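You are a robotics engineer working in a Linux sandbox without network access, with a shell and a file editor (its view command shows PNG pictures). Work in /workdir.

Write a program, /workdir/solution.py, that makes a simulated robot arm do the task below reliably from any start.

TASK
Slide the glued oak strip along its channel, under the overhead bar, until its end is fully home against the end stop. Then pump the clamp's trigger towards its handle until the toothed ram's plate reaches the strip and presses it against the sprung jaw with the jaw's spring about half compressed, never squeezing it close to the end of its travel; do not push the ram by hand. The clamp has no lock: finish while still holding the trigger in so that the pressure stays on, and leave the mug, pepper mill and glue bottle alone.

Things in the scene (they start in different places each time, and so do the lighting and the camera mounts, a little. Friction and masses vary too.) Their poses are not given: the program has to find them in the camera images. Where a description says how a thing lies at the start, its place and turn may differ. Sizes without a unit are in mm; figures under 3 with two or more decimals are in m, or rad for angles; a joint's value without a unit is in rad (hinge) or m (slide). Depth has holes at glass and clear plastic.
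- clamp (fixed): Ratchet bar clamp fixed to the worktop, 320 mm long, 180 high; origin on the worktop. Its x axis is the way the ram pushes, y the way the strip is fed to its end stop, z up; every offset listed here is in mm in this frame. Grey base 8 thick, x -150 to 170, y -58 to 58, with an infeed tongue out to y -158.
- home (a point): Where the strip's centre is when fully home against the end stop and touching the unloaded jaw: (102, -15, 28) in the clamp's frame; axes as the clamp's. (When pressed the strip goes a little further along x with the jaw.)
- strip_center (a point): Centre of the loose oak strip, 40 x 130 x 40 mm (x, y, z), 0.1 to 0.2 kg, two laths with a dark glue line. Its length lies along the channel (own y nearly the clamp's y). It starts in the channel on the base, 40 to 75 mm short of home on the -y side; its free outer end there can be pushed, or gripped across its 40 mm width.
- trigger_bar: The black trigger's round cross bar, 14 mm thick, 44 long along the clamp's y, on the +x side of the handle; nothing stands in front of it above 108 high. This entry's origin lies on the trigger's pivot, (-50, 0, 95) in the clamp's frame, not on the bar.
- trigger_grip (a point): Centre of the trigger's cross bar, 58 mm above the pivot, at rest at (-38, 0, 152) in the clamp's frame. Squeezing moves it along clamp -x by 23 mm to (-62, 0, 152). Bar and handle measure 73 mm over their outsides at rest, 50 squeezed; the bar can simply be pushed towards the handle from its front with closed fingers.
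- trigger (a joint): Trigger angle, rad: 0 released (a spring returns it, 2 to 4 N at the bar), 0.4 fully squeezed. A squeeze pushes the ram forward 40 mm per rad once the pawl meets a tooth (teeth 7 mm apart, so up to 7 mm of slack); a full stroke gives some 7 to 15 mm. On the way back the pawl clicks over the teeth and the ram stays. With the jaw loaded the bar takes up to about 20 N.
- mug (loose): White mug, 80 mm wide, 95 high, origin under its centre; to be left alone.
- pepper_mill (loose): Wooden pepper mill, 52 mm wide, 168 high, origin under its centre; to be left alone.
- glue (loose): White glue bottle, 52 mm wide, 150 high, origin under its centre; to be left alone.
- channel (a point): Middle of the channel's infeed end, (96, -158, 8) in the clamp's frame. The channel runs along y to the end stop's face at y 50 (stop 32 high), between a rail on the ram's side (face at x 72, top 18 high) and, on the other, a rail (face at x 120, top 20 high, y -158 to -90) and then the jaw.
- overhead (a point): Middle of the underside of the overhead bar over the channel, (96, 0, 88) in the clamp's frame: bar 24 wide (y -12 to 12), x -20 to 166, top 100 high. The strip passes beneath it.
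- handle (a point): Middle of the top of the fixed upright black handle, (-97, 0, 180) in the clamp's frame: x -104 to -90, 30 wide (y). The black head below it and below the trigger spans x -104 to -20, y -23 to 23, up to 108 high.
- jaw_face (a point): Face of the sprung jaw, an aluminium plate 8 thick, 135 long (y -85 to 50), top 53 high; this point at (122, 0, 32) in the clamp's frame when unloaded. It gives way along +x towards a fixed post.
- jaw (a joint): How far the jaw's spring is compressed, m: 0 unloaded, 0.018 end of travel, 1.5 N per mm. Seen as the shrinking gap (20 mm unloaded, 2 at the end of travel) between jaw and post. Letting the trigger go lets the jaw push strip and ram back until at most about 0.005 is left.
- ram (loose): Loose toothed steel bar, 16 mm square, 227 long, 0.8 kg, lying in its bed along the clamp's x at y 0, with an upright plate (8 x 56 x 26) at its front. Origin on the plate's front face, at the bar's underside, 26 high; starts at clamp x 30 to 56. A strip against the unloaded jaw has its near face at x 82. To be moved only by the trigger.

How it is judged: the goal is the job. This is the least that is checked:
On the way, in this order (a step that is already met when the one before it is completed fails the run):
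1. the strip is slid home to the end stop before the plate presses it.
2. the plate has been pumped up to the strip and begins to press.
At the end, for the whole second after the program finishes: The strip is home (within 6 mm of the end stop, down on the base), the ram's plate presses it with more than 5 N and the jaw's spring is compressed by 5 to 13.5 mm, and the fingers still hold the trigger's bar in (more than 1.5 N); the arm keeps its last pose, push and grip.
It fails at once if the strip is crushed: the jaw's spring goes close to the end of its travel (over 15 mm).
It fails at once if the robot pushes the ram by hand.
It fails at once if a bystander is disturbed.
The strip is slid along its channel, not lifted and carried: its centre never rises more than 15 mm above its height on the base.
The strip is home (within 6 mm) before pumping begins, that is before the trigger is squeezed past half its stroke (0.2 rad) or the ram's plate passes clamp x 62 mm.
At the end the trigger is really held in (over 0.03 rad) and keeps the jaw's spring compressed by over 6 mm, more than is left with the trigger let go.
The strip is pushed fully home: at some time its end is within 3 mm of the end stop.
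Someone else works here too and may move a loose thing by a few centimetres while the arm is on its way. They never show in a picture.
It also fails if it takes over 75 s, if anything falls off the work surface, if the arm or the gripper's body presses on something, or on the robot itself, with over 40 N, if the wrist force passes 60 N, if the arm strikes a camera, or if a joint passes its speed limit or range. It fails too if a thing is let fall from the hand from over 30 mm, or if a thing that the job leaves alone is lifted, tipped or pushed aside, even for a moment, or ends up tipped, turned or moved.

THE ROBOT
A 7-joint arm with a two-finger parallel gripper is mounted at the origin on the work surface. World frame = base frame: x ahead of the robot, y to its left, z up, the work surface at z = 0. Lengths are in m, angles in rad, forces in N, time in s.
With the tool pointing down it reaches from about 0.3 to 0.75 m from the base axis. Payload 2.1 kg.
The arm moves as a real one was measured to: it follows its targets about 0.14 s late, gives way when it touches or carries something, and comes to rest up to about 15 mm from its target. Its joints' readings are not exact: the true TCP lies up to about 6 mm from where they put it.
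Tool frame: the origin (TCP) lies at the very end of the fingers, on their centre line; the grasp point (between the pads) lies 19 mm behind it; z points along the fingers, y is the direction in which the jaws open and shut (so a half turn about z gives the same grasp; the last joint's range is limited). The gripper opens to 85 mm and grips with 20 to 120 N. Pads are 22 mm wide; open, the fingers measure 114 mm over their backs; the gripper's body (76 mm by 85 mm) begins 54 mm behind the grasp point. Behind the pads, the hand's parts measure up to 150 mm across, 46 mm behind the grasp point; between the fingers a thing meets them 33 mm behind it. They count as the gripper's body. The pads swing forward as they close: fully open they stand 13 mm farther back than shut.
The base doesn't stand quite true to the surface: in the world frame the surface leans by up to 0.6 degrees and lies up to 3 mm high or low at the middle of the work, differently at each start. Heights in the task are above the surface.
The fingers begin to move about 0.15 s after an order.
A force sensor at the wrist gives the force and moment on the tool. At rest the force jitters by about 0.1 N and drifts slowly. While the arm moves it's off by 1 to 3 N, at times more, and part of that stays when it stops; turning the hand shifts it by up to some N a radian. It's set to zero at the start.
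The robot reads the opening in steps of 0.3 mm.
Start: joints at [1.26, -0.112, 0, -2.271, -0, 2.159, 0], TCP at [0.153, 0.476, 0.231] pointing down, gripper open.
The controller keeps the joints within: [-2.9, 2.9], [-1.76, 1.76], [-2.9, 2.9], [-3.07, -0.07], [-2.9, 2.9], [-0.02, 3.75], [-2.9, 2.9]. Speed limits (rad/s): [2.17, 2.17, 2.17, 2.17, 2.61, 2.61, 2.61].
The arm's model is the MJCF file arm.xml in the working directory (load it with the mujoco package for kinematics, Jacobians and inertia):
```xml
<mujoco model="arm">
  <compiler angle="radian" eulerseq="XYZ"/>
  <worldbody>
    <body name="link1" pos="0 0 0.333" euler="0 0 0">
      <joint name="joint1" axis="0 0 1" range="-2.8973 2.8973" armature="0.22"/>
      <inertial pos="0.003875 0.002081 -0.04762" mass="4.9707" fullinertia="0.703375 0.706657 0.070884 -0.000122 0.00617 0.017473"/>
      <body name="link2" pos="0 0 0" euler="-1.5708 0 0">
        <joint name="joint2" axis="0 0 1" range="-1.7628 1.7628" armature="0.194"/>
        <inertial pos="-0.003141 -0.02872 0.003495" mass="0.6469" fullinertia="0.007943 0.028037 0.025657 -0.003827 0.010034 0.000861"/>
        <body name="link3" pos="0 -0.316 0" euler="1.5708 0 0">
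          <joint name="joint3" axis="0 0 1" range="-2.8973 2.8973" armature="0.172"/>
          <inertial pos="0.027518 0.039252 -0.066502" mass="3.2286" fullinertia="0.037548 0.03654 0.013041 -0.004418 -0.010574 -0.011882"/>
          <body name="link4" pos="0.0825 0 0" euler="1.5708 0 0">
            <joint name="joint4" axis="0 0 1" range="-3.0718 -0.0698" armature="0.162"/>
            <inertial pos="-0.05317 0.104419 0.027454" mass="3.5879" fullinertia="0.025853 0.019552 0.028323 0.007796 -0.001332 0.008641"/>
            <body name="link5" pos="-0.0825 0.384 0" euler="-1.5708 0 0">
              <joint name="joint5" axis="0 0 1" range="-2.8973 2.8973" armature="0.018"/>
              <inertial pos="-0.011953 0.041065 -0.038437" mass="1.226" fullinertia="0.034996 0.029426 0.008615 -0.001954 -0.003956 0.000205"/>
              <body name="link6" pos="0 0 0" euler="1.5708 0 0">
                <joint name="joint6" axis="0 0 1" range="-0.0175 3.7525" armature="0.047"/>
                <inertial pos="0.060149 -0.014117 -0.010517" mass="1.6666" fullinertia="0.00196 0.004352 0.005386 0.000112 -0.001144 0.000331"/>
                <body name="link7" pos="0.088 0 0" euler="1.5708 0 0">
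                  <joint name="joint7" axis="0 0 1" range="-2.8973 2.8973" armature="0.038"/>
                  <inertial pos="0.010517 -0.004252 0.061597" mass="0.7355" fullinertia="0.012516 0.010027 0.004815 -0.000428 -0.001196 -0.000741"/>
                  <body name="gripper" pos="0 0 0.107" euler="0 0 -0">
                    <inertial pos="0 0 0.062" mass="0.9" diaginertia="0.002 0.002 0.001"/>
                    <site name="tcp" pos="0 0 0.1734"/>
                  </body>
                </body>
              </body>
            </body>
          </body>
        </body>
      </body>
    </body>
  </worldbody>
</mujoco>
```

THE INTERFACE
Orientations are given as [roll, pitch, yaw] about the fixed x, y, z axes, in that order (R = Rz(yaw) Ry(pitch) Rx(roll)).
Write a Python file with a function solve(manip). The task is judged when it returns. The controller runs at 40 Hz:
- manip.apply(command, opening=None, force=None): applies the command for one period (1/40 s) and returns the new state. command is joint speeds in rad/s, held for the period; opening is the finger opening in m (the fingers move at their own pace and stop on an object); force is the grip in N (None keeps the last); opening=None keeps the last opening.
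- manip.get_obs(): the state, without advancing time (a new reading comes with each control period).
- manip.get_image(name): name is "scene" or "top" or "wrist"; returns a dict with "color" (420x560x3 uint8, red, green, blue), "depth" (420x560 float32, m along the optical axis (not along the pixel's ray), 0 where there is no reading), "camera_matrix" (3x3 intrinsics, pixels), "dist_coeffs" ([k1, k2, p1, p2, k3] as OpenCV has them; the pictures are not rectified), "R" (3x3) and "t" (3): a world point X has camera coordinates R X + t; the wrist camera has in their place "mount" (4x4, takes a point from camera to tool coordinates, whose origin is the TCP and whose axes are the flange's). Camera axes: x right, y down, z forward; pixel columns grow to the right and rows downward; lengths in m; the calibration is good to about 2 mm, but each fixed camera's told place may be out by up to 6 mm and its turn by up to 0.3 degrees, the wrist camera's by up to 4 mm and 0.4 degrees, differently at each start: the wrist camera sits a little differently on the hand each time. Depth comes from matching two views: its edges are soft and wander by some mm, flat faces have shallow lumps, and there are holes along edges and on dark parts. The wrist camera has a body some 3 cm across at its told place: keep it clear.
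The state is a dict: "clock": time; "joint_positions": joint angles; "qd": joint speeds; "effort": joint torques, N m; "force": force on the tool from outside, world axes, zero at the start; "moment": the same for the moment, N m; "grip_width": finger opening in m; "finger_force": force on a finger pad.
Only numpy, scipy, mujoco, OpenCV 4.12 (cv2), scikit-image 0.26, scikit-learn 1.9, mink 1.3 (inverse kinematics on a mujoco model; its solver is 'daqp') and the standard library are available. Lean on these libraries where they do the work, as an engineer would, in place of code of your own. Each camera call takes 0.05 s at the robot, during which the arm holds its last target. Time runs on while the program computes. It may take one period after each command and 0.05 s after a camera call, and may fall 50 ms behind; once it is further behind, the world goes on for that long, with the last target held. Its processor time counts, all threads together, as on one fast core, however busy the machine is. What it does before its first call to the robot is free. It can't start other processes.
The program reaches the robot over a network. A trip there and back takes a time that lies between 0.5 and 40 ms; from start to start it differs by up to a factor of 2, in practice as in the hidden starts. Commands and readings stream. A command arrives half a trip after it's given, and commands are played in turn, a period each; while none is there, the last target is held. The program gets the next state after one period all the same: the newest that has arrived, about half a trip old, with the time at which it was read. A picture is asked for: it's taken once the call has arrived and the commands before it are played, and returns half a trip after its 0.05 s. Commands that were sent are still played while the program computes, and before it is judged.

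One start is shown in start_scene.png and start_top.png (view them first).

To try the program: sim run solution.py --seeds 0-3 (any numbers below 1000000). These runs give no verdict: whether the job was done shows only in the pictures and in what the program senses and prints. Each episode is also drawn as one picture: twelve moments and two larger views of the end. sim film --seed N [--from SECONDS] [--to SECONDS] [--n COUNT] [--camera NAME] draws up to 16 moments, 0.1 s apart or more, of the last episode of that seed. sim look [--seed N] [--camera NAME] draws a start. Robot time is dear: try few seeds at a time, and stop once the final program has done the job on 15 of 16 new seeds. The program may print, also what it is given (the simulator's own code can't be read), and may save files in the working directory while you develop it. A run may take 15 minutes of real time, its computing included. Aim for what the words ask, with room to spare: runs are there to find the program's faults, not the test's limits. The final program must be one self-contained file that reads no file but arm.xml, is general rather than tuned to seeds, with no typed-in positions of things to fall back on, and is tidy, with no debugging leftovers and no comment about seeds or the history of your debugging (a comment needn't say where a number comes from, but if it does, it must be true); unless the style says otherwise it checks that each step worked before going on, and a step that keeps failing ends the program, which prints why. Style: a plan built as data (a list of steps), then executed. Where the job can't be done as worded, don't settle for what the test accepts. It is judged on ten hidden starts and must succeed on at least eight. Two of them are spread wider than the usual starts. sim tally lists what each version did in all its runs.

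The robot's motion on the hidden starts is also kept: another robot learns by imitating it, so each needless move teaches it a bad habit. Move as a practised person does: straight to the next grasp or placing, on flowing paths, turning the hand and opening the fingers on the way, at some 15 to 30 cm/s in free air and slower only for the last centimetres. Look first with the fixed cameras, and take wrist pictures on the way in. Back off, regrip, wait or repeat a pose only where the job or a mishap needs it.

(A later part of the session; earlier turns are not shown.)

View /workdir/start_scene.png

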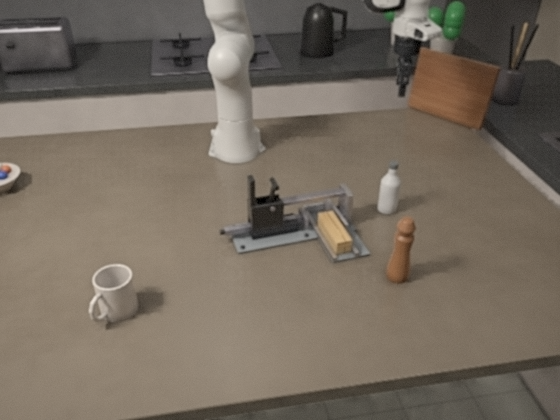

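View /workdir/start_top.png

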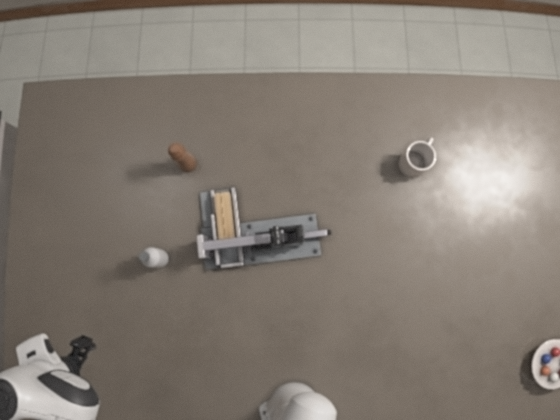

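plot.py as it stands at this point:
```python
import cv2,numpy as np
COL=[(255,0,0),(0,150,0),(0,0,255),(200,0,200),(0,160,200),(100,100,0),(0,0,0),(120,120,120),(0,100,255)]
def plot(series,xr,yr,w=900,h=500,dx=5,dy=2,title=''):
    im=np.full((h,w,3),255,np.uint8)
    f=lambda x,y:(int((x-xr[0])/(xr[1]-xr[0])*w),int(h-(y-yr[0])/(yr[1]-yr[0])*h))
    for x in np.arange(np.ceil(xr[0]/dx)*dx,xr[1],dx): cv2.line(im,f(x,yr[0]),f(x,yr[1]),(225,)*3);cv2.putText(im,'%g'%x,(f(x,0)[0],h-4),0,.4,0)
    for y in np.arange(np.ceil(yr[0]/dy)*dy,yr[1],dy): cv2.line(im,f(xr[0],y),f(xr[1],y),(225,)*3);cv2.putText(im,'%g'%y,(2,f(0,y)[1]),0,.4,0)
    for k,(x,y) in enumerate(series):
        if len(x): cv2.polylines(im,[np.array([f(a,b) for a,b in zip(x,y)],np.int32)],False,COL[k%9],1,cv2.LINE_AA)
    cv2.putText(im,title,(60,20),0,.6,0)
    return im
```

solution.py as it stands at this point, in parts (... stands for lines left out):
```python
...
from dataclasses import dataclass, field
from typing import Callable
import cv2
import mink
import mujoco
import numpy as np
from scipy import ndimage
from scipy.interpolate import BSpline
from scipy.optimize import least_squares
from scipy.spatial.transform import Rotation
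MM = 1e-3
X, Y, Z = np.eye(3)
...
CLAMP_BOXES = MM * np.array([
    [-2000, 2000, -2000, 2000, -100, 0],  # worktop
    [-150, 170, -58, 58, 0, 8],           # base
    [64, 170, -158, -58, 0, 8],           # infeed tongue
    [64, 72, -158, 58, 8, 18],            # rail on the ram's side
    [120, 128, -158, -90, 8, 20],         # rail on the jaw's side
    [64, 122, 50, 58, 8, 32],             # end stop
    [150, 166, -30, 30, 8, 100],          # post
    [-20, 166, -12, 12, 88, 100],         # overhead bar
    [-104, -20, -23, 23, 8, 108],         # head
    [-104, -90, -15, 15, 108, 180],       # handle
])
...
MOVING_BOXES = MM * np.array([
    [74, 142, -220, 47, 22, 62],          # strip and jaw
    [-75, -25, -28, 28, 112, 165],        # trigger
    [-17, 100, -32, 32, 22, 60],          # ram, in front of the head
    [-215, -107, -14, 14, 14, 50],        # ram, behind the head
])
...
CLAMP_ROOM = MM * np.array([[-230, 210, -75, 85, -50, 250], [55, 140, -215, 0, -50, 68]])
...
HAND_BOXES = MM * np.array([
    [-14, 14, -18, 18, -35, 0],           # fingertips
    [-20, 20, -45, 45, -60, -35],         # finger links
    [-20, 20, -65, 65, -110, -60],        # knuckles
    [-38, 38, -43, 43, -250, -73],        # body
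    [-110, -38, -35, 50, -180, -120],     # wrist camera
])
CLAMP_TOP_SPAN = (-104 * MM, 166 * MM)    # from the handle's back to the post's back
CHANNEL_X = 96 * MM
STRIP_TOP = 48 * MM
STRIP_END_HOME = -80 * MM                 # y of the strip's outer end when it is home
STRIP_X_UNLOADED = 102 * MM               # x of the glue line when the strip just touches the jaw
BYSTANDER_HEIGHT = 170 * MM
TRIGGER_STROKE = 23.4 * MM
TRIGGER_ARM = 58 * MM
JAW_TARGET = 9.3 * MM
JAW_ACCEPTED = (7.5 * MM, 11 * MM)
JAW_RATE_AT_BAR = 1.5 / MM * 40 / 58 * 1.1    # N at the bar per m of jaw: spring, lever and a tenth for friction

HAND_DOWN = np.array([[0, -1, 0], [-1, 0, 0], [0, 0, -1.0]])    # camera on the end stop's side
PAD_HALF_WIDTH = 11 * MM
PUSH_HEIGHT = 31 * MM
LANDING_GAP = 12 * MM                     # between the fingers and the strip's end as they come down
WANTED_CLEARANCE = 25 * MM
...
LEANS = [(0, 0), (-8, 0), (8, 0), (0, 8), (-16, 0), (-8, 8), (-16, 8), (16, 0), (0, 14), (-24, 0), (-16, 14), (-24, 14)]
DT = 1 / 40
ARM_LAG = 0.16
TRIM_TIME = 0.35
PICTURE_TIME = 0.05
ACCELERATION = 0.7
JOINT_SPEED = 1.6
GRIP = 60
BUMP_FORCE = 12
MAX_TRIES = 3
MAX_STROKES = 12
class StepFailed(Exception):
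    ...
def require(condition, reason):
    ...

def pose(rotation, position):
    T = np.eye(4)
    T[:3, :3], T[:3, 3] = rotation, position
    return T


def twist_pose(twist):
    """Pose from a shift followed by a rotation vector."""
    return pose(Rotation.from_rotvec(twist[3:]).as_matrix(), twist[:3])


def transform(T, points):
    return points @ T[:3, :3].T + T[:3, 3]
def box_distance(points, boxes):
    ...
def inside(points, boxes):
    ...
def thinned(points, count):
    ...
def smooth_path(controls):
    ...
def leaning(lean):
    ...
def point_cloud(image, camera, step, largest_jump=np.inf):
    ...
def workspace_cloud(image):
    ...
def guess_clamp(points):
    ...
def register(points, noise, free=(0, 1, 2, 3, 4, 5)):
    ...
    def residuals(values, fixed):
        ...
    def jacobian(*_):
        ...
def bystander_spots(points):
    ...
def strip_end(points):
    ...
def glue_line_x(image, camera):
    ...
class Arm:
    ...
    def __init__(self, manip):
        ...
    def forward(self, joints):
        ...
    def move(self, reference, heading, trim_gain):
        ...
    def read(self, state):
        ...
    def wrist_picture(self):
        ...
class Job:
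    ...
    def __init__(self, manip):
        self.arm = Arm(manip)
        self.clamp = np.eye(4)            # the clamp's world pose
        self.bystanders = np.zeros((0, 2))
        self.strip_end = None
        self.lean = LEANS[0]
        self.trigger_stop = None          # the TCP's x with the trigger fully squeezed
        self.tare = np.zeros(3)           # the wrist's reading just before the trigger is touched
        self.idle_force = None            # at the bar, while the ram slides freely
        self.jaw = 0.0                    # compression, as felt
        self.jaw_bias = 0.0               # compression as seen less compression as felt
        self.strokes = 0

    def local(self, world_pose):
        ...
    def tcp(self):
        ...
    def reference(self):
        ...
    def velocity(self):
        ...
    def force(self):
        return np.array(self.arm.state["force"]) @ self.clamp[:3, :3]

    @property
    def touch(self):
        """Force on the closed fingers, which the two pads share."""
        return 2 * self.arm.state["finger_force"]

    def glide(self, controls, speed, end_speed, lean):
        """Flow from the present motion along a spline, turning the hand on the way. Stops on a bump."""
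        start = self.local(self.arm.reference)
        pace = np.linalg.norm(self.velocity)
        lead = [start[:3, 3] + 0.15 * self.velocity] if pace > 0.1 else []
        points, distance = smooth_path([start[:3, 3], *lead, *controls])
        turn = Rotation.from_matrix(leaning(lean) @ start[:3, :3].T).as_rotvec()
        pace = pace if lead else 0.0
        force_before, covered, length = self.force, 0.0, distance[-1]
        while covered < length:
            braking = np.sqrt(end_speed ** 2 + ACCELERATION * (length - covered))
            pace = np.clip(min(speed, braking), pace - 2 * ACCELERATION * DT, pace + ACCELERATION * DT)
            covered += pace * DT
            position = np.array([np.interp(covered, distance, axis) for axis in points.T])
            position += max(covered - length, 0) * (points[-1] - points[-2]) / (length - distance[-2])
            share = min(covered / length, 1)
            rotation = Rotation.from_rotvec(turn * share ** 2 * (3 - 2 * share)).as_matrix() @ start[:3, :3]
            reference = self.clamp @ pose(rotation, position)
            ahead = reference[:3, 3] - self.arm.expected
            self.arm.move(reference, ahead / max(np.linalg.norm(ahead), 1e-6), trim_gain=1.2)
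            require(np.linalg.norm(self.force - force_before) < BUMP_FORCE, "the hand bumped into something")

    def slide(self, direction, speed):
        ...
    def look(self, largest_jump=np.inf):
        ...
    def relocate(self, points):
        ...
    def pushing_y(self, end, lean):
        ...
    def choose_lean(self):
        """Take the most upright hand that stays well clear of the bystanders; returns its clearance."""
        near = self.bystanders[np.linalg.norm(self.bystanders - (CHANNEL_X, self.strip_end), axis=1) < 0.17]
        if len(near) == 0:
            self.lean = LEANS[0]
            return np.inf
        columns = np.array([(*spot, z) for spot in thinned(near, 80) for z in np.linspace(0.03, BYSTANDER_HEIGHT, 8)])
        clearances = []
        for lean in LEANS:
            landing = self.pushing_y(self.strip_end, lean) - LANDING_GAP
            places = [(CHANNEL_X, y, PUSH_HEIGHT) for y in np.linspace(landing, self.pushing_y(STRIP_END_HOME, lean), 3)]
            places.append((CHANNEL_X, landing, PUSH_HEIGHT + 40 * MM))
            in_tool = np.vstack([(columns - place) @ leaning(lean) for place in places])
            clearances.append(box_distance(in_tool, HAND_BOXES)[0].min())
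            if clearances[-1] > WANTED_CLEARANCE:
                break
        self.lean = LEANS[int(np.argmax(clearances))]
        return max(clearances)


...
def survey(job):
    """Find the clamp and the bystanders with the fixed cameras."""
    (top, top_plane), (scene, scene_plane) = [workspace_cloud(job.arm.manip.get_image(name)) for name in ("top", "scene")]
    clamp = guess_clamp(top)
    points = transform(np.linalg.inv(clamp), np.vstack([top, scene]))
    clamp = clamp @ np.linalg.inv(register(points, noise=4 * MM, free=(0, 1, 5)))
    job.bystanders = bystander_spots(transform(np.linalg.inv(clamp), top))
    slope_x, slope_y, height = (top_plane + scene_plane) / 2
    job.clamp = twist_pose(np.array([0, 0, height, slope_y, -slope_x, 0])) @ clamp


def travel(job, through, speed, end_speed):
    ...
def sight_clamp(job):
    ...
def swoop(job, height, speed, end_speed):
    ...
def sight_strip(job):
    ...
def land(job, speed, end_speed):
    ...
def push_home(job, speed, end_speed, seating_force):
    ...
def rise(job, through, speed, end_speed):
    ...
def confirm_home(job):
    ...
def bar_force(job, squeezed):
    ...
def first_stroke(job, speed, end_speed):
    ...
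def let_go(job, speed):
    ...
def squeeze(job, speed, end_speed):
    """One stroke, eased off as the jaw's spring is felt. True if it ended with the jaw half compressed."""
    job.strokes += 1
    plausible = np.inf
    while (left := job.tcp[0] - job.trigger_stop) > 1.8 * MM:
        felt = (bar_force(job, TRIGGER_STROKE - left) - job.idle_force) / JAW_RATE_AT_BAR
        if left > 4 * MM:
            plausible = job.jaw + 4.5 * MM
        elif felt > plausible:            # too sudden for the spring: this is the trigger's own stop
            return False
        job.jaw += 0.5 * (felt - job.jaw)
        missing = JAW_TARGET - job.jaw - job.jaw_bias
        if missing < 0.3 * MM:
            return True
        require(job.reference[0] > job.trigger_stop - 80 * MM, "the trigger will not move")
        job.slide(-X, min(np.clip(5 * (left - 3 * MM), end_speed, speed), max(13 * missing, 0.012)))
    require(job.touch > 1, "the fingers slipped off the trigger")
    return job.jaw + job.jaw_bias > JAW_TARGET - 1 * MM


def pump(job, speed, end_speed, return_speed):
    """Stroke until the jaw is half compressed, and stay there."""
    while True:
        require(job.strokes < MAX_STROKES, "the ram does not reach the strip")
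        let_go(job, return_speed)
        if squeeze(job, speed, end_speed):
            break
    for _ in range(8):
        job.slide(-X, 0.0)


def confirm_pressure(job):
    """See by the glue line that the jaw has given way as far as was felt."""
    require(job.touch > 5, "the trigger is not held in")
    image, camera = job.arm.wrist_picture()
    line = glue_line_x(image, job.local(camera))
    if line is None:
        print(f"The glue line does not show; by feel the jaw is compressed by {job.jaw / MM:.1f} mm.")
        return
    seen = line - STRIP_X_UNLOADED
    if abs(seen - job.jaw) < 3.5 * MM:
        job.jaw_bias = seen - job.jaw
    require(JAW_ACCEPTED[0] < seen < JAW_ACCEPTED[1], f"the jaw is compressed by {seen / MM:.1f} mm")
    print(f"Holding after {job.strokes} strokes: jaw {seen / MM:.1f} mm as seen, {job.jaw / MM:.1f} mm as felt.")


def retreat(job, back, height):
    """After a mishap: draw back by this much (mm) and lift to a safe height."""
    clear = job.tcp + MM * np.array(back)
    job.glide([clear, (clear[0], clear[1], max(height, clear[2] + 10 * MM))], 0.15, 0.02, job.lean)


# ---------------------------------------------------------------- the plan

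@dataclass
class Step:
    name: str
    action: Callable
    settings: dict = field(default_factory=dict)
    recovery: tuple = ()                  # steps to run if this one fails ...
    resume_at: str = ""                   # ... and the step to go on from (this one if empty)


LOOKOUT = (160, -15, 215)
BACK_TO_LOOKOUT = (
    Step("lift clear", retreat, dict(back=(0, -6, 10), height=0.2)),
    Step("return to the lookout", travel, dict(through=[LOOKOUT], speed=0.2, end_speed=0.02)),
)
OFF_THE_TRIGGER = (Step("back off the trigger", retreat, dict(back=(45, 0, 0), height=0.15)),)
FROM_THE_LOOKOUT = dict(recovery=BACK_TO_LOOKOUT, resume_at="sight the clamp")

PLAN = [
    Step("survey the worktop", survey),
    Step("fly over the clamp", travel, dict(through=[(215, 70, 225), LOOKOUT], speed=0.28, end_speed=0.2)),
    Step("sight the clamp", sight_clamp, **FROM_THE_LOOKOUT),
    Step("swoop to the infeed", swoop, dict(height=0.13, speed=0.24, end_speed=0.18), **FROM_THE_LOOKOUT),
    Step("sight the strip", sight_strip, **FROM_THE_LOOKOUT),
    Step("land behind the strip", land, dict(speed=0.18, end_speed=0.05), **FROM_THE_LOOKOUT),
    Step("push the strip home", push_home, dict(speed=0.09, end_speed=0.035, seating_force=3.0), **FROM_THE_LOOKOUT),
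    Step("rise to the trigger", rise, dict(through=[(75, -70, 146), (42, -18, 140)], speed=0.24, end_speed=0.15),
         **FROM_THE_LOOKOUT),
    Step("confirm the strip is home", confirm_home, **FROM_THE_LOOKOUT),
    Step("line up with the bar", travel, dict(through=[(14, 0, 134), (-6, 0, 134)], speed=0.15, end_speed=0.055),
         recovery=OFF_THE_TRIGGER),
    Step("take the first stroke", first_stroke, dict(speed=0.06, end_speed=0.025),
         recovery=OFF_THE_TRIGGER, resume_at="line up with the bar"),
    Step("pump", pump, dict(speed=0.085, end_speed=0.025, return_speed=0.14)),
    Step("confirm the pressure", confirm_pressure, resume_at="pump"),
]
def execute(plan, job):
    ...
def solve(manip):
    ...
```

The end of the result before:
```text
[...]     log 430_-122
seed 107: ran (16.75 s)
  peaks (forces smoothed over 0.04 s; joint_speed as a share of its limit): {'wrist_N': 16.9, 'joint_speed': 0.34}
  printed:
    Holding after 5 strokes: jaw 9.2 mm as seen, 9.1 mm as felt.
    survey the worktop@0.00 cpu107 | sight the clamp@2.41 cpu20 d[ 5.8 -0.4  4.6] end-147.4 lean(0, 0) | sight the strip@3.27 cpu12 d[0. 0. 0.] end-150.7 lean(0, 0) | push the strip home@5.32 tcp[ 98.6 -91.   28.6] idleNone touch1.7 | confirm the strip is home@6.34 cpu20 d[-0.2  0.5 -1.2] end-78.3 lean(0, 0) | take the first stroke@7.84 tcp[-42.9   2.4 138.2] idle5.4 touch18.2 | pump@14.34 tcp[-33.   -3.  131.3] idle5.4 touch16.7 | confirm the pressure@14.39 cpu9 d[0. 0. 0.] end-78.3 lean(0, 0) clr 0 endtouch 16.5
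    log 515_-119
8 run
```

```bash
cd /workdir; cat > v9.py <<'E'
import pickle,cv2,numpy as np,sys,glob
from solution import *
from plot import plot
np.set_printoptions(precision=1,suppress=True,linewidth=200)
m=mujoco.MjModel.from_xml_path('arm.xml');d=mujoco.MjData(m)
def fk(q): d.qpos[:]=q;mujoco.mj_kinematics(m,d);return pose(d.site_xmat[0].reshape(3,3),d.site_xpos[0])
ims=[];cr=[]
for f in sorted(glob.glob('data/r_*'))[:16]:
    K,log,pics=pickle.load(open(f,'rb'));Ki=np.linalg.inv(K)
    Xs=np.array([(Ki@fk(l['joint_positions']))[:3,3]*1e3 for l in log]);tag=np.array([l['tag'] for l in log]);jaw=np.array([l['jaw'] for l in log])*1e3;ff=2*np.array([l['finger_force'] for l in log])
    s=tag=='pump'
    if not s.any(): continue
    stop=Xs[tag=='take the first stroke'][-1,0]
    ims.append(plot([(Xs[s,0]-stop,jaw[s]),(Xs[s,0]-stop,ff[s]-5)],(-2,30),(-5,13),w=450,h=300,dx=2,title=f[7:-4]))
    cr.append(cv2.resize(pics[-1]['im']['color'][90:390,335:,::-1],None,fx=2,fy=2)[:600]);print(f,'min z in push',Xs[(tag=='push the strip home')|(tag=='land behind the strip'),2].min().round(1),'min z to trigger',Xs[(tag=='line up with the bar')|s,2].min().round(1))
g=lambda L:np.vstack([np.hstack((L+[L[0]*0]*3)[i:i+4]) for i in range(0,len(L),4)])
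cv2.imwrite('a.png',g(ims));cv2.imwrite('b.png',g(cr))
E
python v9.py
```

View /workdir/a.png

View /workdir/b.png

```text
data/r_430_-122.pkl min z in push 24.9 min z to trigger 128.5
data/r_455_26.pkl min z in push 23.3 min z to trigger 129.3
data/r_459_95.pkl min z in push 23.1 min z to trigger 129.4
data/r_462_-3.pkl min z in push 23.5 min z to trigger 129.2
data/r_481_-47.pkl min z in push 22.8 min z to trigger 129.0
data/r_498_-104.pkl min z in push 23.6 min z to trigger 127.1
data/r_511_-42.pkl min z in push 23.8 min z to trigger 129.9
data/r_515_-119.pkl min z in push 24.5 min z to trigger 127.4
```

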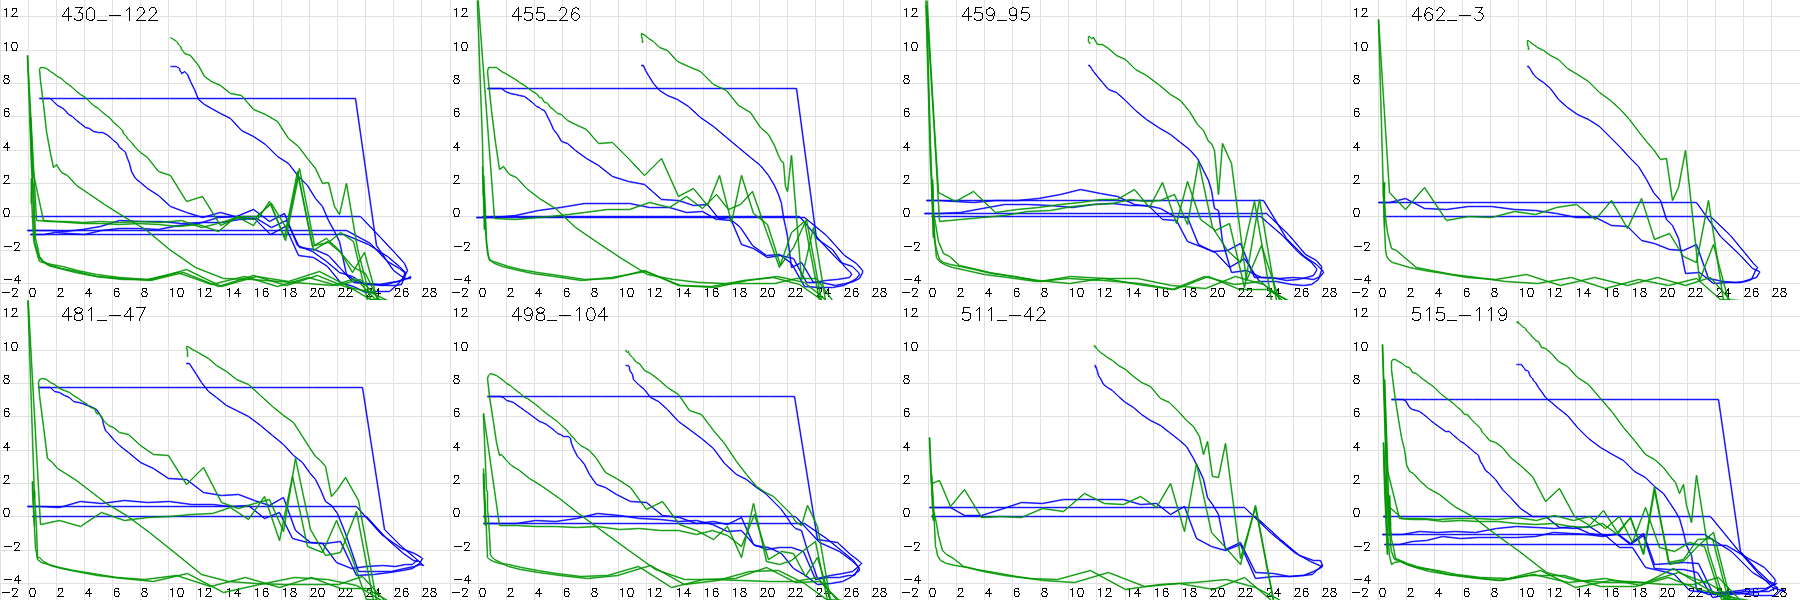

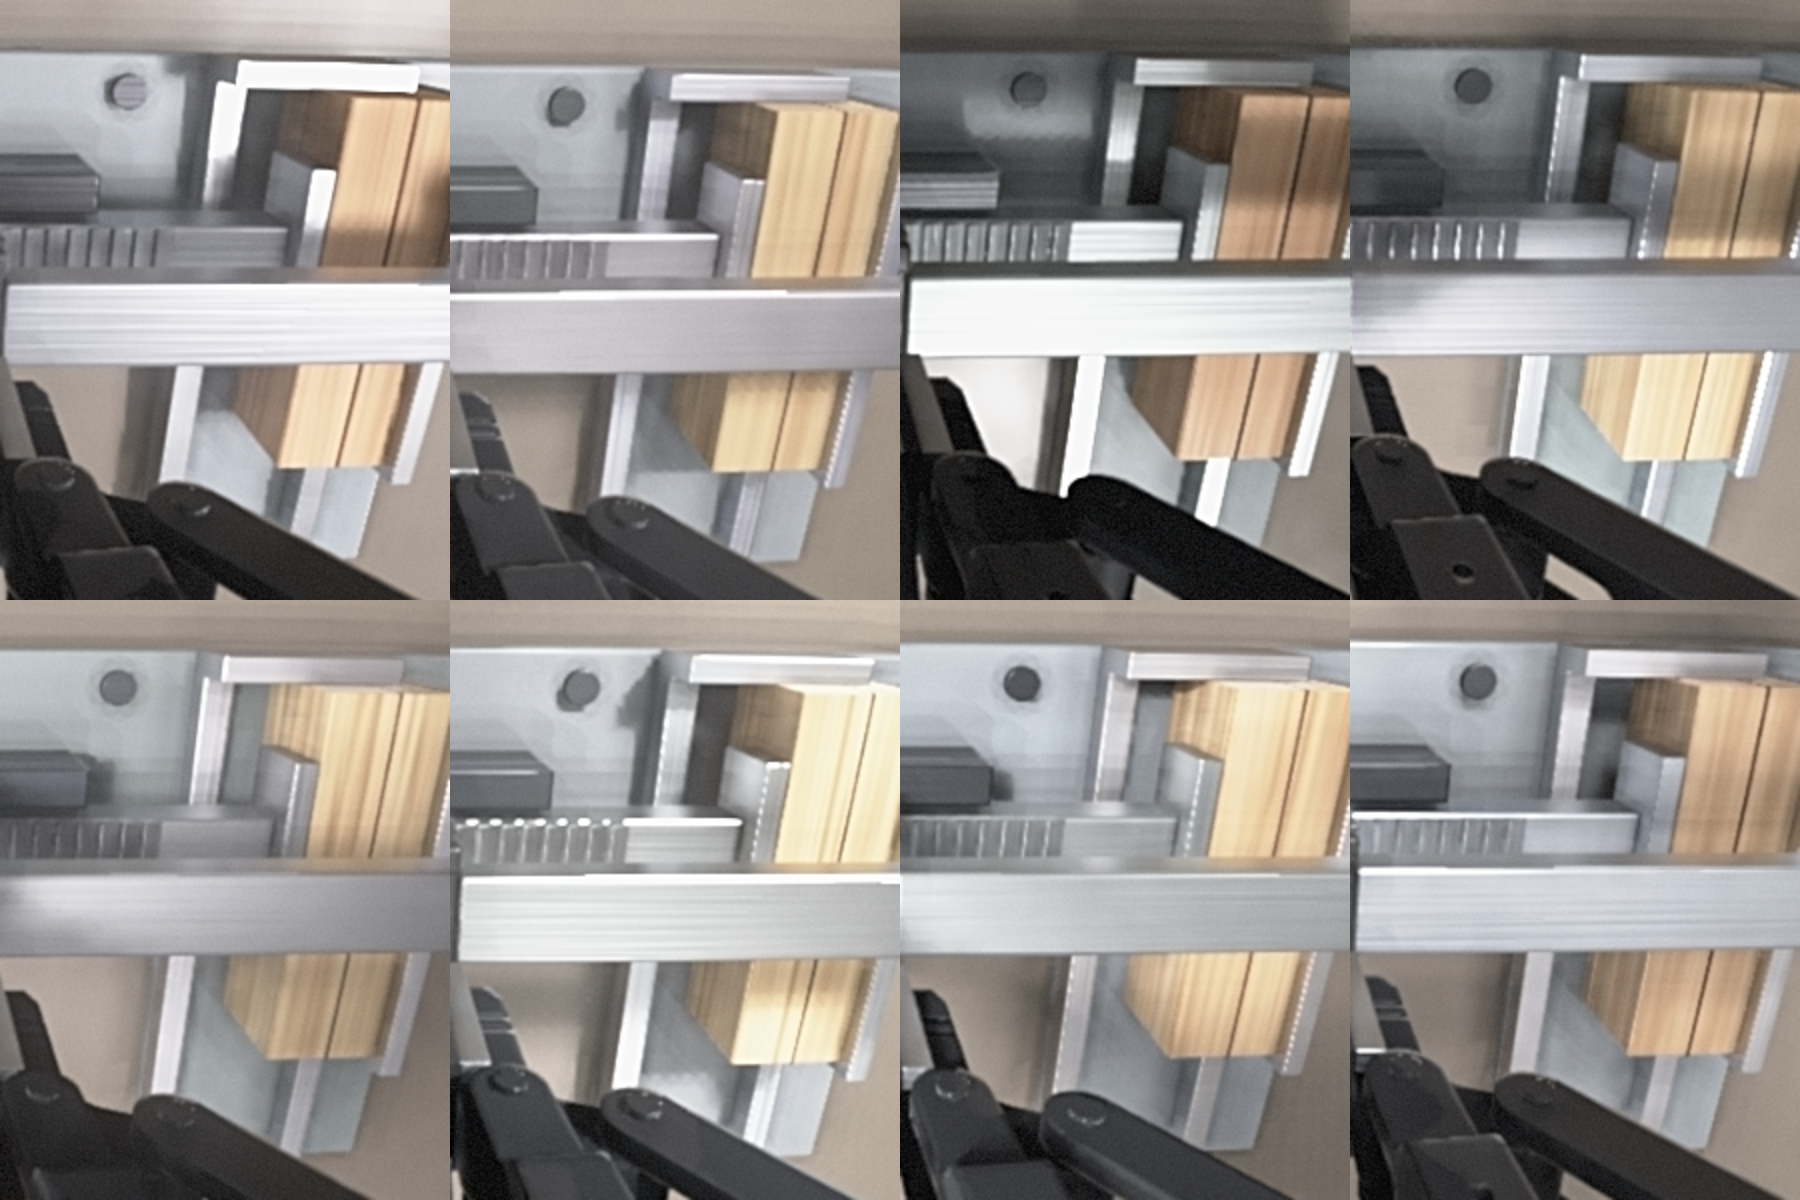

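```bash
cd /workdir; cat > v10.py <<'E'
import pickle,cv2,numpy as np,sys,glob
from solution import *
for f in sorted(glob.glob('data/r_*')):
    K,log,pics=pickle.load(open(f,'rb'));Ki=np.linalg.inv(K)
    P,_=workspace_cloud(pics[0]['im']);h=P[:,2].copy();P=transform(np.linalg.inv(pics[2]['K']),P);P[:,2]=h
    s=P[(abs(P[:,0]-.096)<.015)&(P[:,2]>.033)&(P[:,2]<.06)&(P[:,1]<-.05)&(P[:,1]>-.22)]
    print(f,'strip end at start',round(s[:,1].min()*1e3))
E
python v10.py
python - <<'E'
s=open('solution.py').read()
def rep(a,b):
    global s
    assert s.count(a)==1,a
    s=s.replace(a,b)
rep("JAW_ACCEPTED = (7.5 * MM, 11 * MM)","JAW_ACCEPTED = (7.3 * MM, 11.5 * MM)")
rep("    return job.jaw + job.jaw_bias > JAW_TARGET - 1 * MM\n","    return job.jaw + job.jaw_bias > JAW_TARGET - 3 * MM    # near enough: the stroke's last bit adds to it\n")
rep('''    if abs(seen - job.jaw) < 3.5 * MM:
        job.jaw_bias = seen - job.jaw
''','''    if abs(seen - job.jaw) < 4 * MM:
        job.jaw_bias = (seen - job.jaw) / 2
''')
rep("# compression as seen less compression as felt","# correction to it, from what was seen")
rep('''strokes: jaw {seen / MM:.1f} mm as seen, {job.jaw / MM:.1f} mm as felt.")''','''strokes, with the jaw compressed by {seen / MM:.1f} mm.")''')
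rep("def glide(self, controls, speed, end_speed, lean):","def glide(self, controls, speed, end_speed, lean, bump_force=BUMP_FORCE):")
rep("force_before) < BUMP_FORCE, \"the hand","force_before) < bump_force, \"the hand")
rep('''    job.glide([clear, (clear[0], clear[1], max(height, clear[2] + 10 * MM))], 0.15, 0.02, job.lean)
''','''    job.arm.velocity = np.zeros(3)
    job.glide([clear, (clear[0], clear[1], max(height, clear[2] + 10 * MM))], 0.15, 0.02, LEANS[0], bump_force=np.inf)
''')
rep("dict(speed=0.18, end_speed=0.05)","dict(speed=0.15, end_speed=0.05)")
open('solution.py','w').write(s)
E
cat > inj.py <<'E'

_n=[0]
def _ss(job):
    sight_strip(job)
    if not _n[0]: job.strip_end+=.035
    _n[0]+=1
PLAN[4].action=_ss
E
cat solution.py inj.py devtail.py > dev2.py; sim run dev2.py --seeds 104
```

```text
data/r_430_-122.pkl strip end at start -152
data/r_455_26.pkl strip end at start -137
data/r_459_95.pkl strip end at start -156
data/r_462_-3.pkl strip end at start -145
data/r_481_-47.pkl strip end at start -126
data/r_498_-104.pkl strip end at start -145
data/r_511_-42.pkl strip end at start -123
data/r_515_-119.pkl strip end at start -150
seed 104: ran (16.93 s)
  peaks (forces smoothed over 0.04 s; joint_speed as a share of its limit): {'wrist_N': 17.14, 'joint_speed': 0.34}
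  printed:
    'land behind the strip' failed: the hand bumped into something. Trying again.
    Holding after 3 strokes, with the jaw compressed by 9.2 mm.
    survey the worktop@0.00 cpu62 | sight the clamp@2.23 cpu31 d[-0.7 -7.1  7.4] end-124.8 lean(0, 0) | sight the strip@3.04 cpu9 d[ 0. -0.  0.] end-90.0 lean(0, 0) | sight the clamp@6.19 cpu29 d[-0.7  0.2 -0.1] end-129.2 lean(0, 0) | sight the strip@7.17 cpu14 d[-0. -0. -0.] end-127.9 lean(0, 0) | push the strip home@9.00 tcp[ 95.2 -89.2  28.6] idleNone touch1.5 | confirm the strip is home@10.03 cpu20 d[ 0.1 -0.2  0.1] end-78.1 lean(0, 0) | take the first stroke@11.40 tcp[-41.   -4.5 133.8] idle5.0 touch11.8 | pump@14.53 tcp[-40.6  -2.1 134. ] idle5.0 touch13.3 | confirm the pressure@14.58 cpu9 d[-0.  0.  0.] end-78.1 lean(0, 0) clr 0 endtouch 13.1
    log 481_-46
seed 104 drawn, picture: /workdir/pics/film_24_104.png
1 run
```

```bash
cd /workdir; python - <<'E'
s=open('solution.py').read()
def rep(a,b):
    global s
    assert s.count(a)==1,a
    s=s.replace(a,b)
rep("speed=0.28, end_speed=0.2)),","speed=0.28, end_speed=0.2),\n         **FROM_THE_LOOKOUT),")
rep('''    (top, top_plane), (scene, scene_plane) = [workspace_cloud(job.arm.manip.get_image(name)) for name in ("top", "scene")]
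''','''    top, top_plane = workspace_cloud(job.arm.manip.get_image("top"))
    scene, scene_plane = workspace_cloud(job.arm.manip.get_image("scene"))
''')
rep('''            places = [(CHANNEL_X, y, PUSH_HEIGHT) for y in np.linspace(landing, self.pushing_y(STRIP_END_HOME, lean), 3)]
''','''            home = self.pushing_y(STRIP_END_HOME, lean)
            places = [(CHANNEL_X, y, PUSH_HEIGHT) for y in np.linspace(landing, home, 3)]
''')
rep('''def twist_pose(twist):
    """Pose from a shift followed by a rotation vector."""''','''def twist_pose(twist):
    """Pose from six numbers: a shift and a rotation vector."""''')
rep('''    for _ in range(8):
        job.slide(-X, 0.0)''','''    for _ in range(round(ARM_LAG / DT) + 2):    # the arm catches up with its reference
        job.slide(-X, 0.0)''')
open('solution.py','w').write(s)
E
sed -n '/^def survey/,$p' solution.py; sim run solution.py --seeds 2000-2015
```

```text
def survey(job):
    """Find the clamp and the bystanders with the fixed cameras."""
    top, top_plane = workspace_cloud(job.arm.manip.get_image("top"))
    scene, scene_plane = workspace_cloud(job.arm.manip.get_image("scene"))
    clamp = guess_clamp(top)
    points = transform(np.linalg.inv(clamp), np.vstack([top, scene]))
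    clamp = clamp @ np.linalg.inv(register(points, noise=4 * MM, free=(0, 1, 5)))
    job.bystanders = bystander_spots(transform(np.linalg.inv(clamp), top))
    slope_x, slope_y, height = (top_plane + scene_plane) / 2
    job.clamp = twist_pose(np.array([0, 0, height, slope_y, -slope_x, 0])) @ clamp


def travel(job, through, speed, end_speed):
    """Glide with the hand upright along control points given in mm."""
    job.glide(MM * np.array(through), speed, end_speed, LEANS[0])


def sight_clamp(job):
    """Refine the clamp's pose and find the strip's end from the wrist."""
    job.strip_end = strip_end(job.relocate(job.look()))
    job.choose_lean()


def swoop(job, height, speed, end_speed):
    """Come down towards the spot behind the strip's end."""
    landing = job.pushing_y(job.strip_end, job.lean) - LANDING_GAP
    job.glide([(CHANNEL_X, landing + 25 * MM, height + 50 * MM), (CHANNEL_X, landing + 6 * MM, height)],
              speed, end_speed, job.lean)


def sight_strip(job):
    """Last look before landing, in case the strip or a bystander has been moved."""
    points = job.look(largest_jump=8 * MM)
    job.strip_end = strip_end(points)
    job.bystanders = np.vstack([job.bystanders, bystander_spots(points)])
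    require(job.choose_lean() > 0, "a bystander stands too close to the strip's end")


def land(job, speed, end_speed):
    """Drop behind the strip's end and curve into the push."""
    landing = job.pushing_y(job.strip_end, job.lean) - LANDING_GAP
    job.glide([(CHANNEL_X, landing - 2 * MM, STRIP_TOP + 20 * MM), (CHANNEL_X, landing - 2 * MM, PUSH_HEIGHT),
               (CHANNEL_X, landing + 10 * MM, PUSH_HEIGHT)], speed, end_speed, job.lean)
    require(job.touch < 3, "the fingers came down on something")


def push_home(job, speed, end_speed, seating_force):
    """Push the strip along the channel until the end stop is felt."""
    home = job.pushing_y(STRIP_END_HOME, job.lean)
    force_before = job.force[1]
    while max(job.touch, force_before - job.force[1] - 4) < seating_force or job.tcp[1] < home - 8 * MM:
        require(max(job.touch, force_before - job.force[1]) < BUMP_FORCE, "the strip stuck short of the end stop")
        require(job.tcp[1] < home + 12 * MM and job.reference[1] < home + 60 * MM, "the end stop was not felt")
        job.slide(Y, np.clip(4 * (home - job.tcp[1]), end_speed, speed))
    while job.reference[1] > job.tcp[1] + 5 * MM:
        job.slide(Y, -speed)


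def rise(job, through, speed, end_speed):
    """Draw back from the strip's end, lift clear of it and glide on along control points given in mm."""
    x, y, z = job.tcp
    job.glide([(x, y - 12 * MM, z + 3 * MM), (x, y - 12 * MM, z + 70 * MM), *(MM * np.array(through))],
              speed, end_speed, LEANS[0])


def confirm_home(job):
    """See that the strip is home, and refine the clamp's pose next to the trigger."""
    job.strip_end = strip_end(job.relocate(job.look()))
    short = STRIP_END_HOME - job.strip_end
    require(short < 4 * MM, f"the strip is {short / MM:.0f} mm short of home")


def bar_force(job, squeezed):
    """The force that turns the trigger, given the bar's travel; the fingers' friction drags the bar up or down."""
    tilt = (TRIGGER_STROKE / 2 - squeezed) / TRIGGER_ARM
    return (job.force - job.tare) @ (np.cos(tilt), 0, -np.sin(tilt))


def first_stroke(job, speed, end_speed):
    """Squeeze once, far from the jaw, to learn where the stroke ends and what the sliding ram takes."""
    free = [job.force]
    while job.touch < 0.5:
        require(job.tcp[0] > -35 * MM and job.reference[0] > -60 * MM, "the trigger was not felt")
        free.append(job.force)
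        job.slide(-X, speed)
    job.tare = np.median(free[-6:], axis=0)
    rest, forces = job.tcp[0], []
    while True:
        squeezed = rest - job.tcp[0]
        force = bar_force(job, squeezed)
        if squeezed > 17 * MM and forces and force > np.median(forces) + 2.5:
            break
        require(force < 20 and job.reference[0] > rest - 90 * MM, "the trigger will not move")
        require(squeezed < TRIGGER_STROKE + 6 * MM, "the fingers slipped off the trigger")
        if squeezed > 11 * MM:
            forces.append(force)
        job.slide(-X, np.clip(5 * (TRIGGER_STROKE - 4 * MM - squeezed), end_speed, speed))
    job.trigger_stop, job.idle_force = job.tcp[0], np.median(forces)
    job.strokes += 1


def let_go(job, speed):
    """Follow the trigger back to its rest, so that the pawl takes new teeth."""
    rest = job.trigger_stop + TRIGGER_STROKE
    while job.tcp[0] < rest - 1 * MM:
        require(job.reference[0] < rest + 25 * MM, "the hand is caught at the trigger")
        job.slide(X, np.clip(12 * (rest + 4 * MM - job.reference[0]), 0.015, speed))
    job.jaw = 0.0


def squeeze(job, speed, end_speed):
    """One stroke, eased off as the jaw's spring is felt. True if it ended with the jaw half compressed."""
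    job.strokes += 1
    plausible = np.inf
    while (left := job.tcp[0] - job.trigger_stop) > 1.8 * MM:
        felt = (bar_force(job, TRIGGER_STROKE - left) - job.idle_force) / JAW_RATE_AT_BAR
        if left > 4 * MM:
            plausible = job.jaw + 4.5 * MM
        elif felt > plausible:            # too sudden for the spring: this is the trigger's own stop
            return False
        job.jaw += 0.5 * (felt - job.jaw)
        missing = JAW_TARGET - job.jaw - job.jaw_bias
        if missing < 0.3 * MM:
            return True
        require(job.reference[0] > job.trigger_stop - 80 * MM, "the trigger will not move")
        job.slide(-X, min(np.clip(5 * (left - 3 * MM), end_speed, speed), max(13 * missing, 0.012)))
    require(job.touch > 1, "the fingers slipped off the trigger")
    return job.jaw + job.jaw_bias > JAW_TARGET - 3 * MM    # near enough: the stroke's last bit adds to it


def pump(job, speed, end_speed, return_speed):
    """Stroke until the jaw is half compressed, and stay there."""
    while True:
        require(job.strokes < MAX_STROKES, "the ram does not reach the strip")
        let_go(job, return_speed)
        if squeeze(job, speed, end_speed):
            break
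    for _ in range(round(ARM_LAG / DT) + 2):    # the arm catches up with its reference
        job.slide(-X, 0.0)


def confirm_pressure(job):
    """See by the glue line that the jaw has given way as far as was felt."""
    require(job.touch > 5, "the trigger is not held in")
    image, camera = job.arm.wrist_picture()
    line = glue_line_x(image, job.local(camera))
    if line is None:
        print(f"The glue line does not show; by feel the jaw is compressed by {job.jaw / MM:.1f} mm.")
        return
    seen = line - STRIP_X_UNLOADED
    if abs(seen - job.jaw) < 4 * MM:
        job.jaw_bias = (seen - job.jaw) / 2
    require(JAW_ACCEPTED[0] < seen < JAW_ACCEPTED[1], f"the jaw is compressed by {seen / MM:.1f} mm")
    print(f"Holding after {job.strokes} strokes, with the jaw compressed by {seen / MM:.1f} mm.")


def retreat(job, back, height):
    """After a mishap: draw back by this much (mm) and lift to a safe height."""
    clear = job.tcp + MM * np.array(back)
    job.arm.velocity = np.zeros(3)
    job.glide([clear, (clear[0], clear[1], max(height, clear[2] + 10 * MM))], 0.15, 0.02, LEANS[0], bump_force=np.inf)


# ---------------------------------------------------------------- the plan

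@dataclass
class Step:
    name: str
    action: Callable
    settings: dict = field(default_factory=dict)
    recovery: tuple = ()                  # steps to run if this one fails ...
    resume_at: str = ""                   # ... and the step to go on from (this one if empty)


LOOKOUT = (160, -15, 215)
BACK_TO_LOOKOUT = (
    Step("lift clear", retreat, dict(back=(0, -6, 10), height=0.2)),
    Step("return to the lookout", travel, dict(through=[LOOKOUT], speed=0.2, end_speed=0.02)),
)
OFF_THE_TRIGGER = (Step("back off the trigger", retreat, dict(back=(45, 0, 0), height=0.15)),)
FROM_THE_LOOKOUT = dict(recovery=BACK_TO_LOOKOUT, resume_at="sight the clamp")

PLAN = [
    Step("survey the worktop", survey),
    Step("fly over the clamp", travel, dict(through=[(215, 70, 225), LOOKOUT], speed=0.28, end_speed=0.2),
         **FROM_THE_LOOKOUT),
    Step("sight the clamp", sight_clamp, **FROM_THE_LOOKOUT),
    Step("swoop to the infeed", swoop, dict(height=0.13, speed=0.24, end_speed=0.18), **FROM_THE_LOOKOUT),
    Step("sight the strip", sight_strip, **FROM_THE_LOOKOUT),
    Step("land behind the strip", land, dict(speed=0.15, end_speed=0.05), **FROM_THE_LOOKOUT),
    Step("push the strip home", push_home, dict(speed=0.09, end_speed=0.035, seating_force=3.0), **FROM_THE_LOOKOUT),
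    Step("rise to the trigger", rise, dict(through=[(75, -70, 146), (42, -18, 140)], speed=0.24, end_speed=0.15),
         **FROM_THE_LOOKOUT),
    Step("confirm the strip is home", confirm_home, **FROM_THE_LOOKOUT),
    Step("line up with the bar", travel, dict(through=[(14, 0, 134), (-6, 0, 134)], speed=0.15, end_speed=0.055),
         recovery=OFF_THE_TRIGGER),
    Step("take the first stroke", first_stroke, dict(speed=0.06, end_speed=0.025),
         recovery=OFF_THE_TRIGGER, resume_at="line up with the bar"),
    Step("pump", pump, dict(speed=0.085, end_speed=0.025, return_speed=0.14)),
    Step("confirm the pressure", confirm_pressure, resume_at="pump"),
]


def execute(plan, job):
    names = [step.name for step in plan]
    failures = dict.fromkeys(names, 0)
    index = 0
    while index < len(plan):
        step = plan[index]
        try:
            step.action(job, **step.settings)
            index += 1
        except StepFailed as reason:
            failures[step.name] += 1
            require(failures[step.name] < MAX_TRIES, f"'{step.name}' failed {MAX_TRIES} times: {reason}")
            print(f"'{step.name}' failed: {reason}. Trying again.")
            for remedy in step.recovery:
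                remedy.action(job, **remedy.settings)
            index = names.index(step.resume_at or step.name)


def solve(manip):
    try:
        execute(PLAN, Job(manip))
    except StepFailed as reason:
        print(f"Giving up: {reason}.")
seed 2000: ran (12.72 s)
  peaks (forces smoothed over 0.04 s; joint_speed as a share of its limit): {'wrist_N': 17.07, 'joint_speed': 0.35}
  printed:
    Holding after 4 strokes, with the jaw compressed by 9.0 mm.
seed 2001: ran (13.84 s)
  peaks (forces smoothed over 0.04 s; joint_speed as a share of its limit): {'wrist_N': 13.43, 'joint_speed': 0.33}
  printed:
    Holding after 4 strokes, with the jaw compressed by 8.7 mm.
seed 2002: ran (11.69 s)
  peaks (forces smoothed over 0.04 s; joint_speed as a share of its limit): {'wrist_N': 18.3, 'joint_speed': 0.4}
  printed:
    Holding after 3 strokes, with the jaw compressed by 9.7 mm.
seed 2003: ran (13.54 s)
  peaks (forces smoothed over 0.04 s; joint_speed as a share of its limit): {'wrist_N': 14.11, 'joint_speed': 0.32}
  printed:
    Holding after 4 strokes, with the jaw compressed by 9.0 mm.
seed 2004: ran (1.62 s)
  peaks (forces smoothed over 0.04 s; joint_speed as a share of its limit): {'wrist_N': 0.03, 'joint_speed': 0.0}
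  printed:
    'survey the worktop' failed: the picture does not match the clamp's shape. Trying again.
    'survey the worktop' failed: the picture does not match the clamp's shape. Trying again.
    Giving up: 'survey the worktop' failed 3 times: the picture does not match the clamp's shape.
seed 2005: ran (13.82 s)
  peaks (forces smoothed over 0.04 s; joint_speed as a share of its limit): {'wrist_N': 15.75, 'joint_speed': 0.34}
  printed:
    Holding after 5 strokes, with the jaw compressed by 8.0 mm.
seed 2006: ran (11.64 s)
  peaks (forces smoothed over 0.04 s; joint_speed as a share of its limit): {'wrist_N': 15.99, 'joint_speed': 0.35}
  printed:
    Holding after 3 strokes, with the jaw compressed by 8.0 mm.
seed 2007: ran (12.23 s)
  peaks (forces smoothed over 0.04 s; joint_speed as a share of its limit): {'wrist_N': 13.66, 'joint_speed': 0.34}
  printed:
    Holding after 3 strokes, with the jaw compressed by 10.2 mm.
seed 2008: ran (14.19 s)
  peaks (forces smoothed over 0.04 s; joint_speed as a share of its limit): {'wrist_N': 17.97, 'joint_speed': 0.39}
  printed:
    Holding after 5 strokes, with the jaw compressed by 9.0 mm.
seed 2009: ran (11.69 s)
  peaks (forces smoothed over 0.04 s; joint_speed as a share of its limit): {'wrist_N': 15.9, 'joint_speed': 0.34}
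  printed:
    Holding after 3 strokes, with the jaw compressed by 11.2 mm.
seed 2010: ran (13.47 s)
  peaks (forces smoothed over 0.04 s; joint_speed as a share of its limit): {'wrist_N': 14.19, 'joint_speed': 0.33}
  printed:
    Holding after 4 strokes, with the jaw compressed by 9.2 mm.
seed 2011: ran (13.79 s)
  peaks (forces smoothed over 0.04 s; joint_speed as a share of its limit): {'wrist_N': 17.87, 'joint_speed': 0.33}
  printed:
    Holding after 5 strokes, with the jaw compressed by 10.5 mm.
seed 2012: ran (14.06 s)
  peaks (forces smoothed over 0.04 s; joint_speed as a share of its limit): {'wrist_N': 16.91, 'joint_speed': 0.33}
  printed:
    Holding after 5 strokes, with the jaw compressed by 9.0 mm.
seed 2013: ran (11.72 s)
  peaks (forces smoothed over 0.04 s; joint_speed as a share of its limit): {'wrist_N': 17.03, 'joint_speed': 0.33}
  printed:
    Holding after 3 strokes, with the jaw compressed by 10.5 mm.
seed 2014: ran (11.32 s)
  peaks (forces smoothed over 0.04 s; joint_speed as a share of its limit): {'wrist_N': 14.29, 'joint_speed': 0.34}
  printed:
    Holding after 3 strokes, with the jaw compressed by 9.5 mm.
seed 2015: ran (13.65 s)
  peaks (forces smoothed over 0.04 s; joint_speed as a share of its limit): {'wrist_N': 14.19, 'joint_speed': 0.33}
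  printed:
    Holding after 4 strokes, with the jaw compressed by 8.5 mm.
seed 2000 drawn, picture: /workdir/pics/film_40_2000.png
seed 2001 drawn, picture: /workdir/pics/film_40_2001.png
seed 2002 drawn, picture: /workdir/pics/film_40_2002.png
seed 2003 drawn, picture: /workdir/pics/film_40_2003.png
seed 2005 drawn, picture: /workdir/pics/film_40_2005.png
seed 2006 drawn, picture: /workdir/pics/film_40_2006.png
seed 2007 drawn, picture: /workdir/pics/film_40_2007.png
seed 2008 drawn, picture: /workdir/pics/film_40_2008.png
seed 2009 drawn, picture: /workdir/pics/film_40_2009.png
seed 2010 drawn, picture: /workdir/pics/film_40_2010.png
seed 2011 drawn, picture: /workdir/pics/film_40_2011.png
seed 2012 drawn, picture: /workdir/pics/film_40_2012.png
seed 2013 drawn, picture: /workdir/pics/film_40_2013.png
seed 2014 drawn, picture: /workdir/pics/film_40_2014.png
seed 2015 drawn, picture: /workdir/pics/film_40_2015.png
16 run
```

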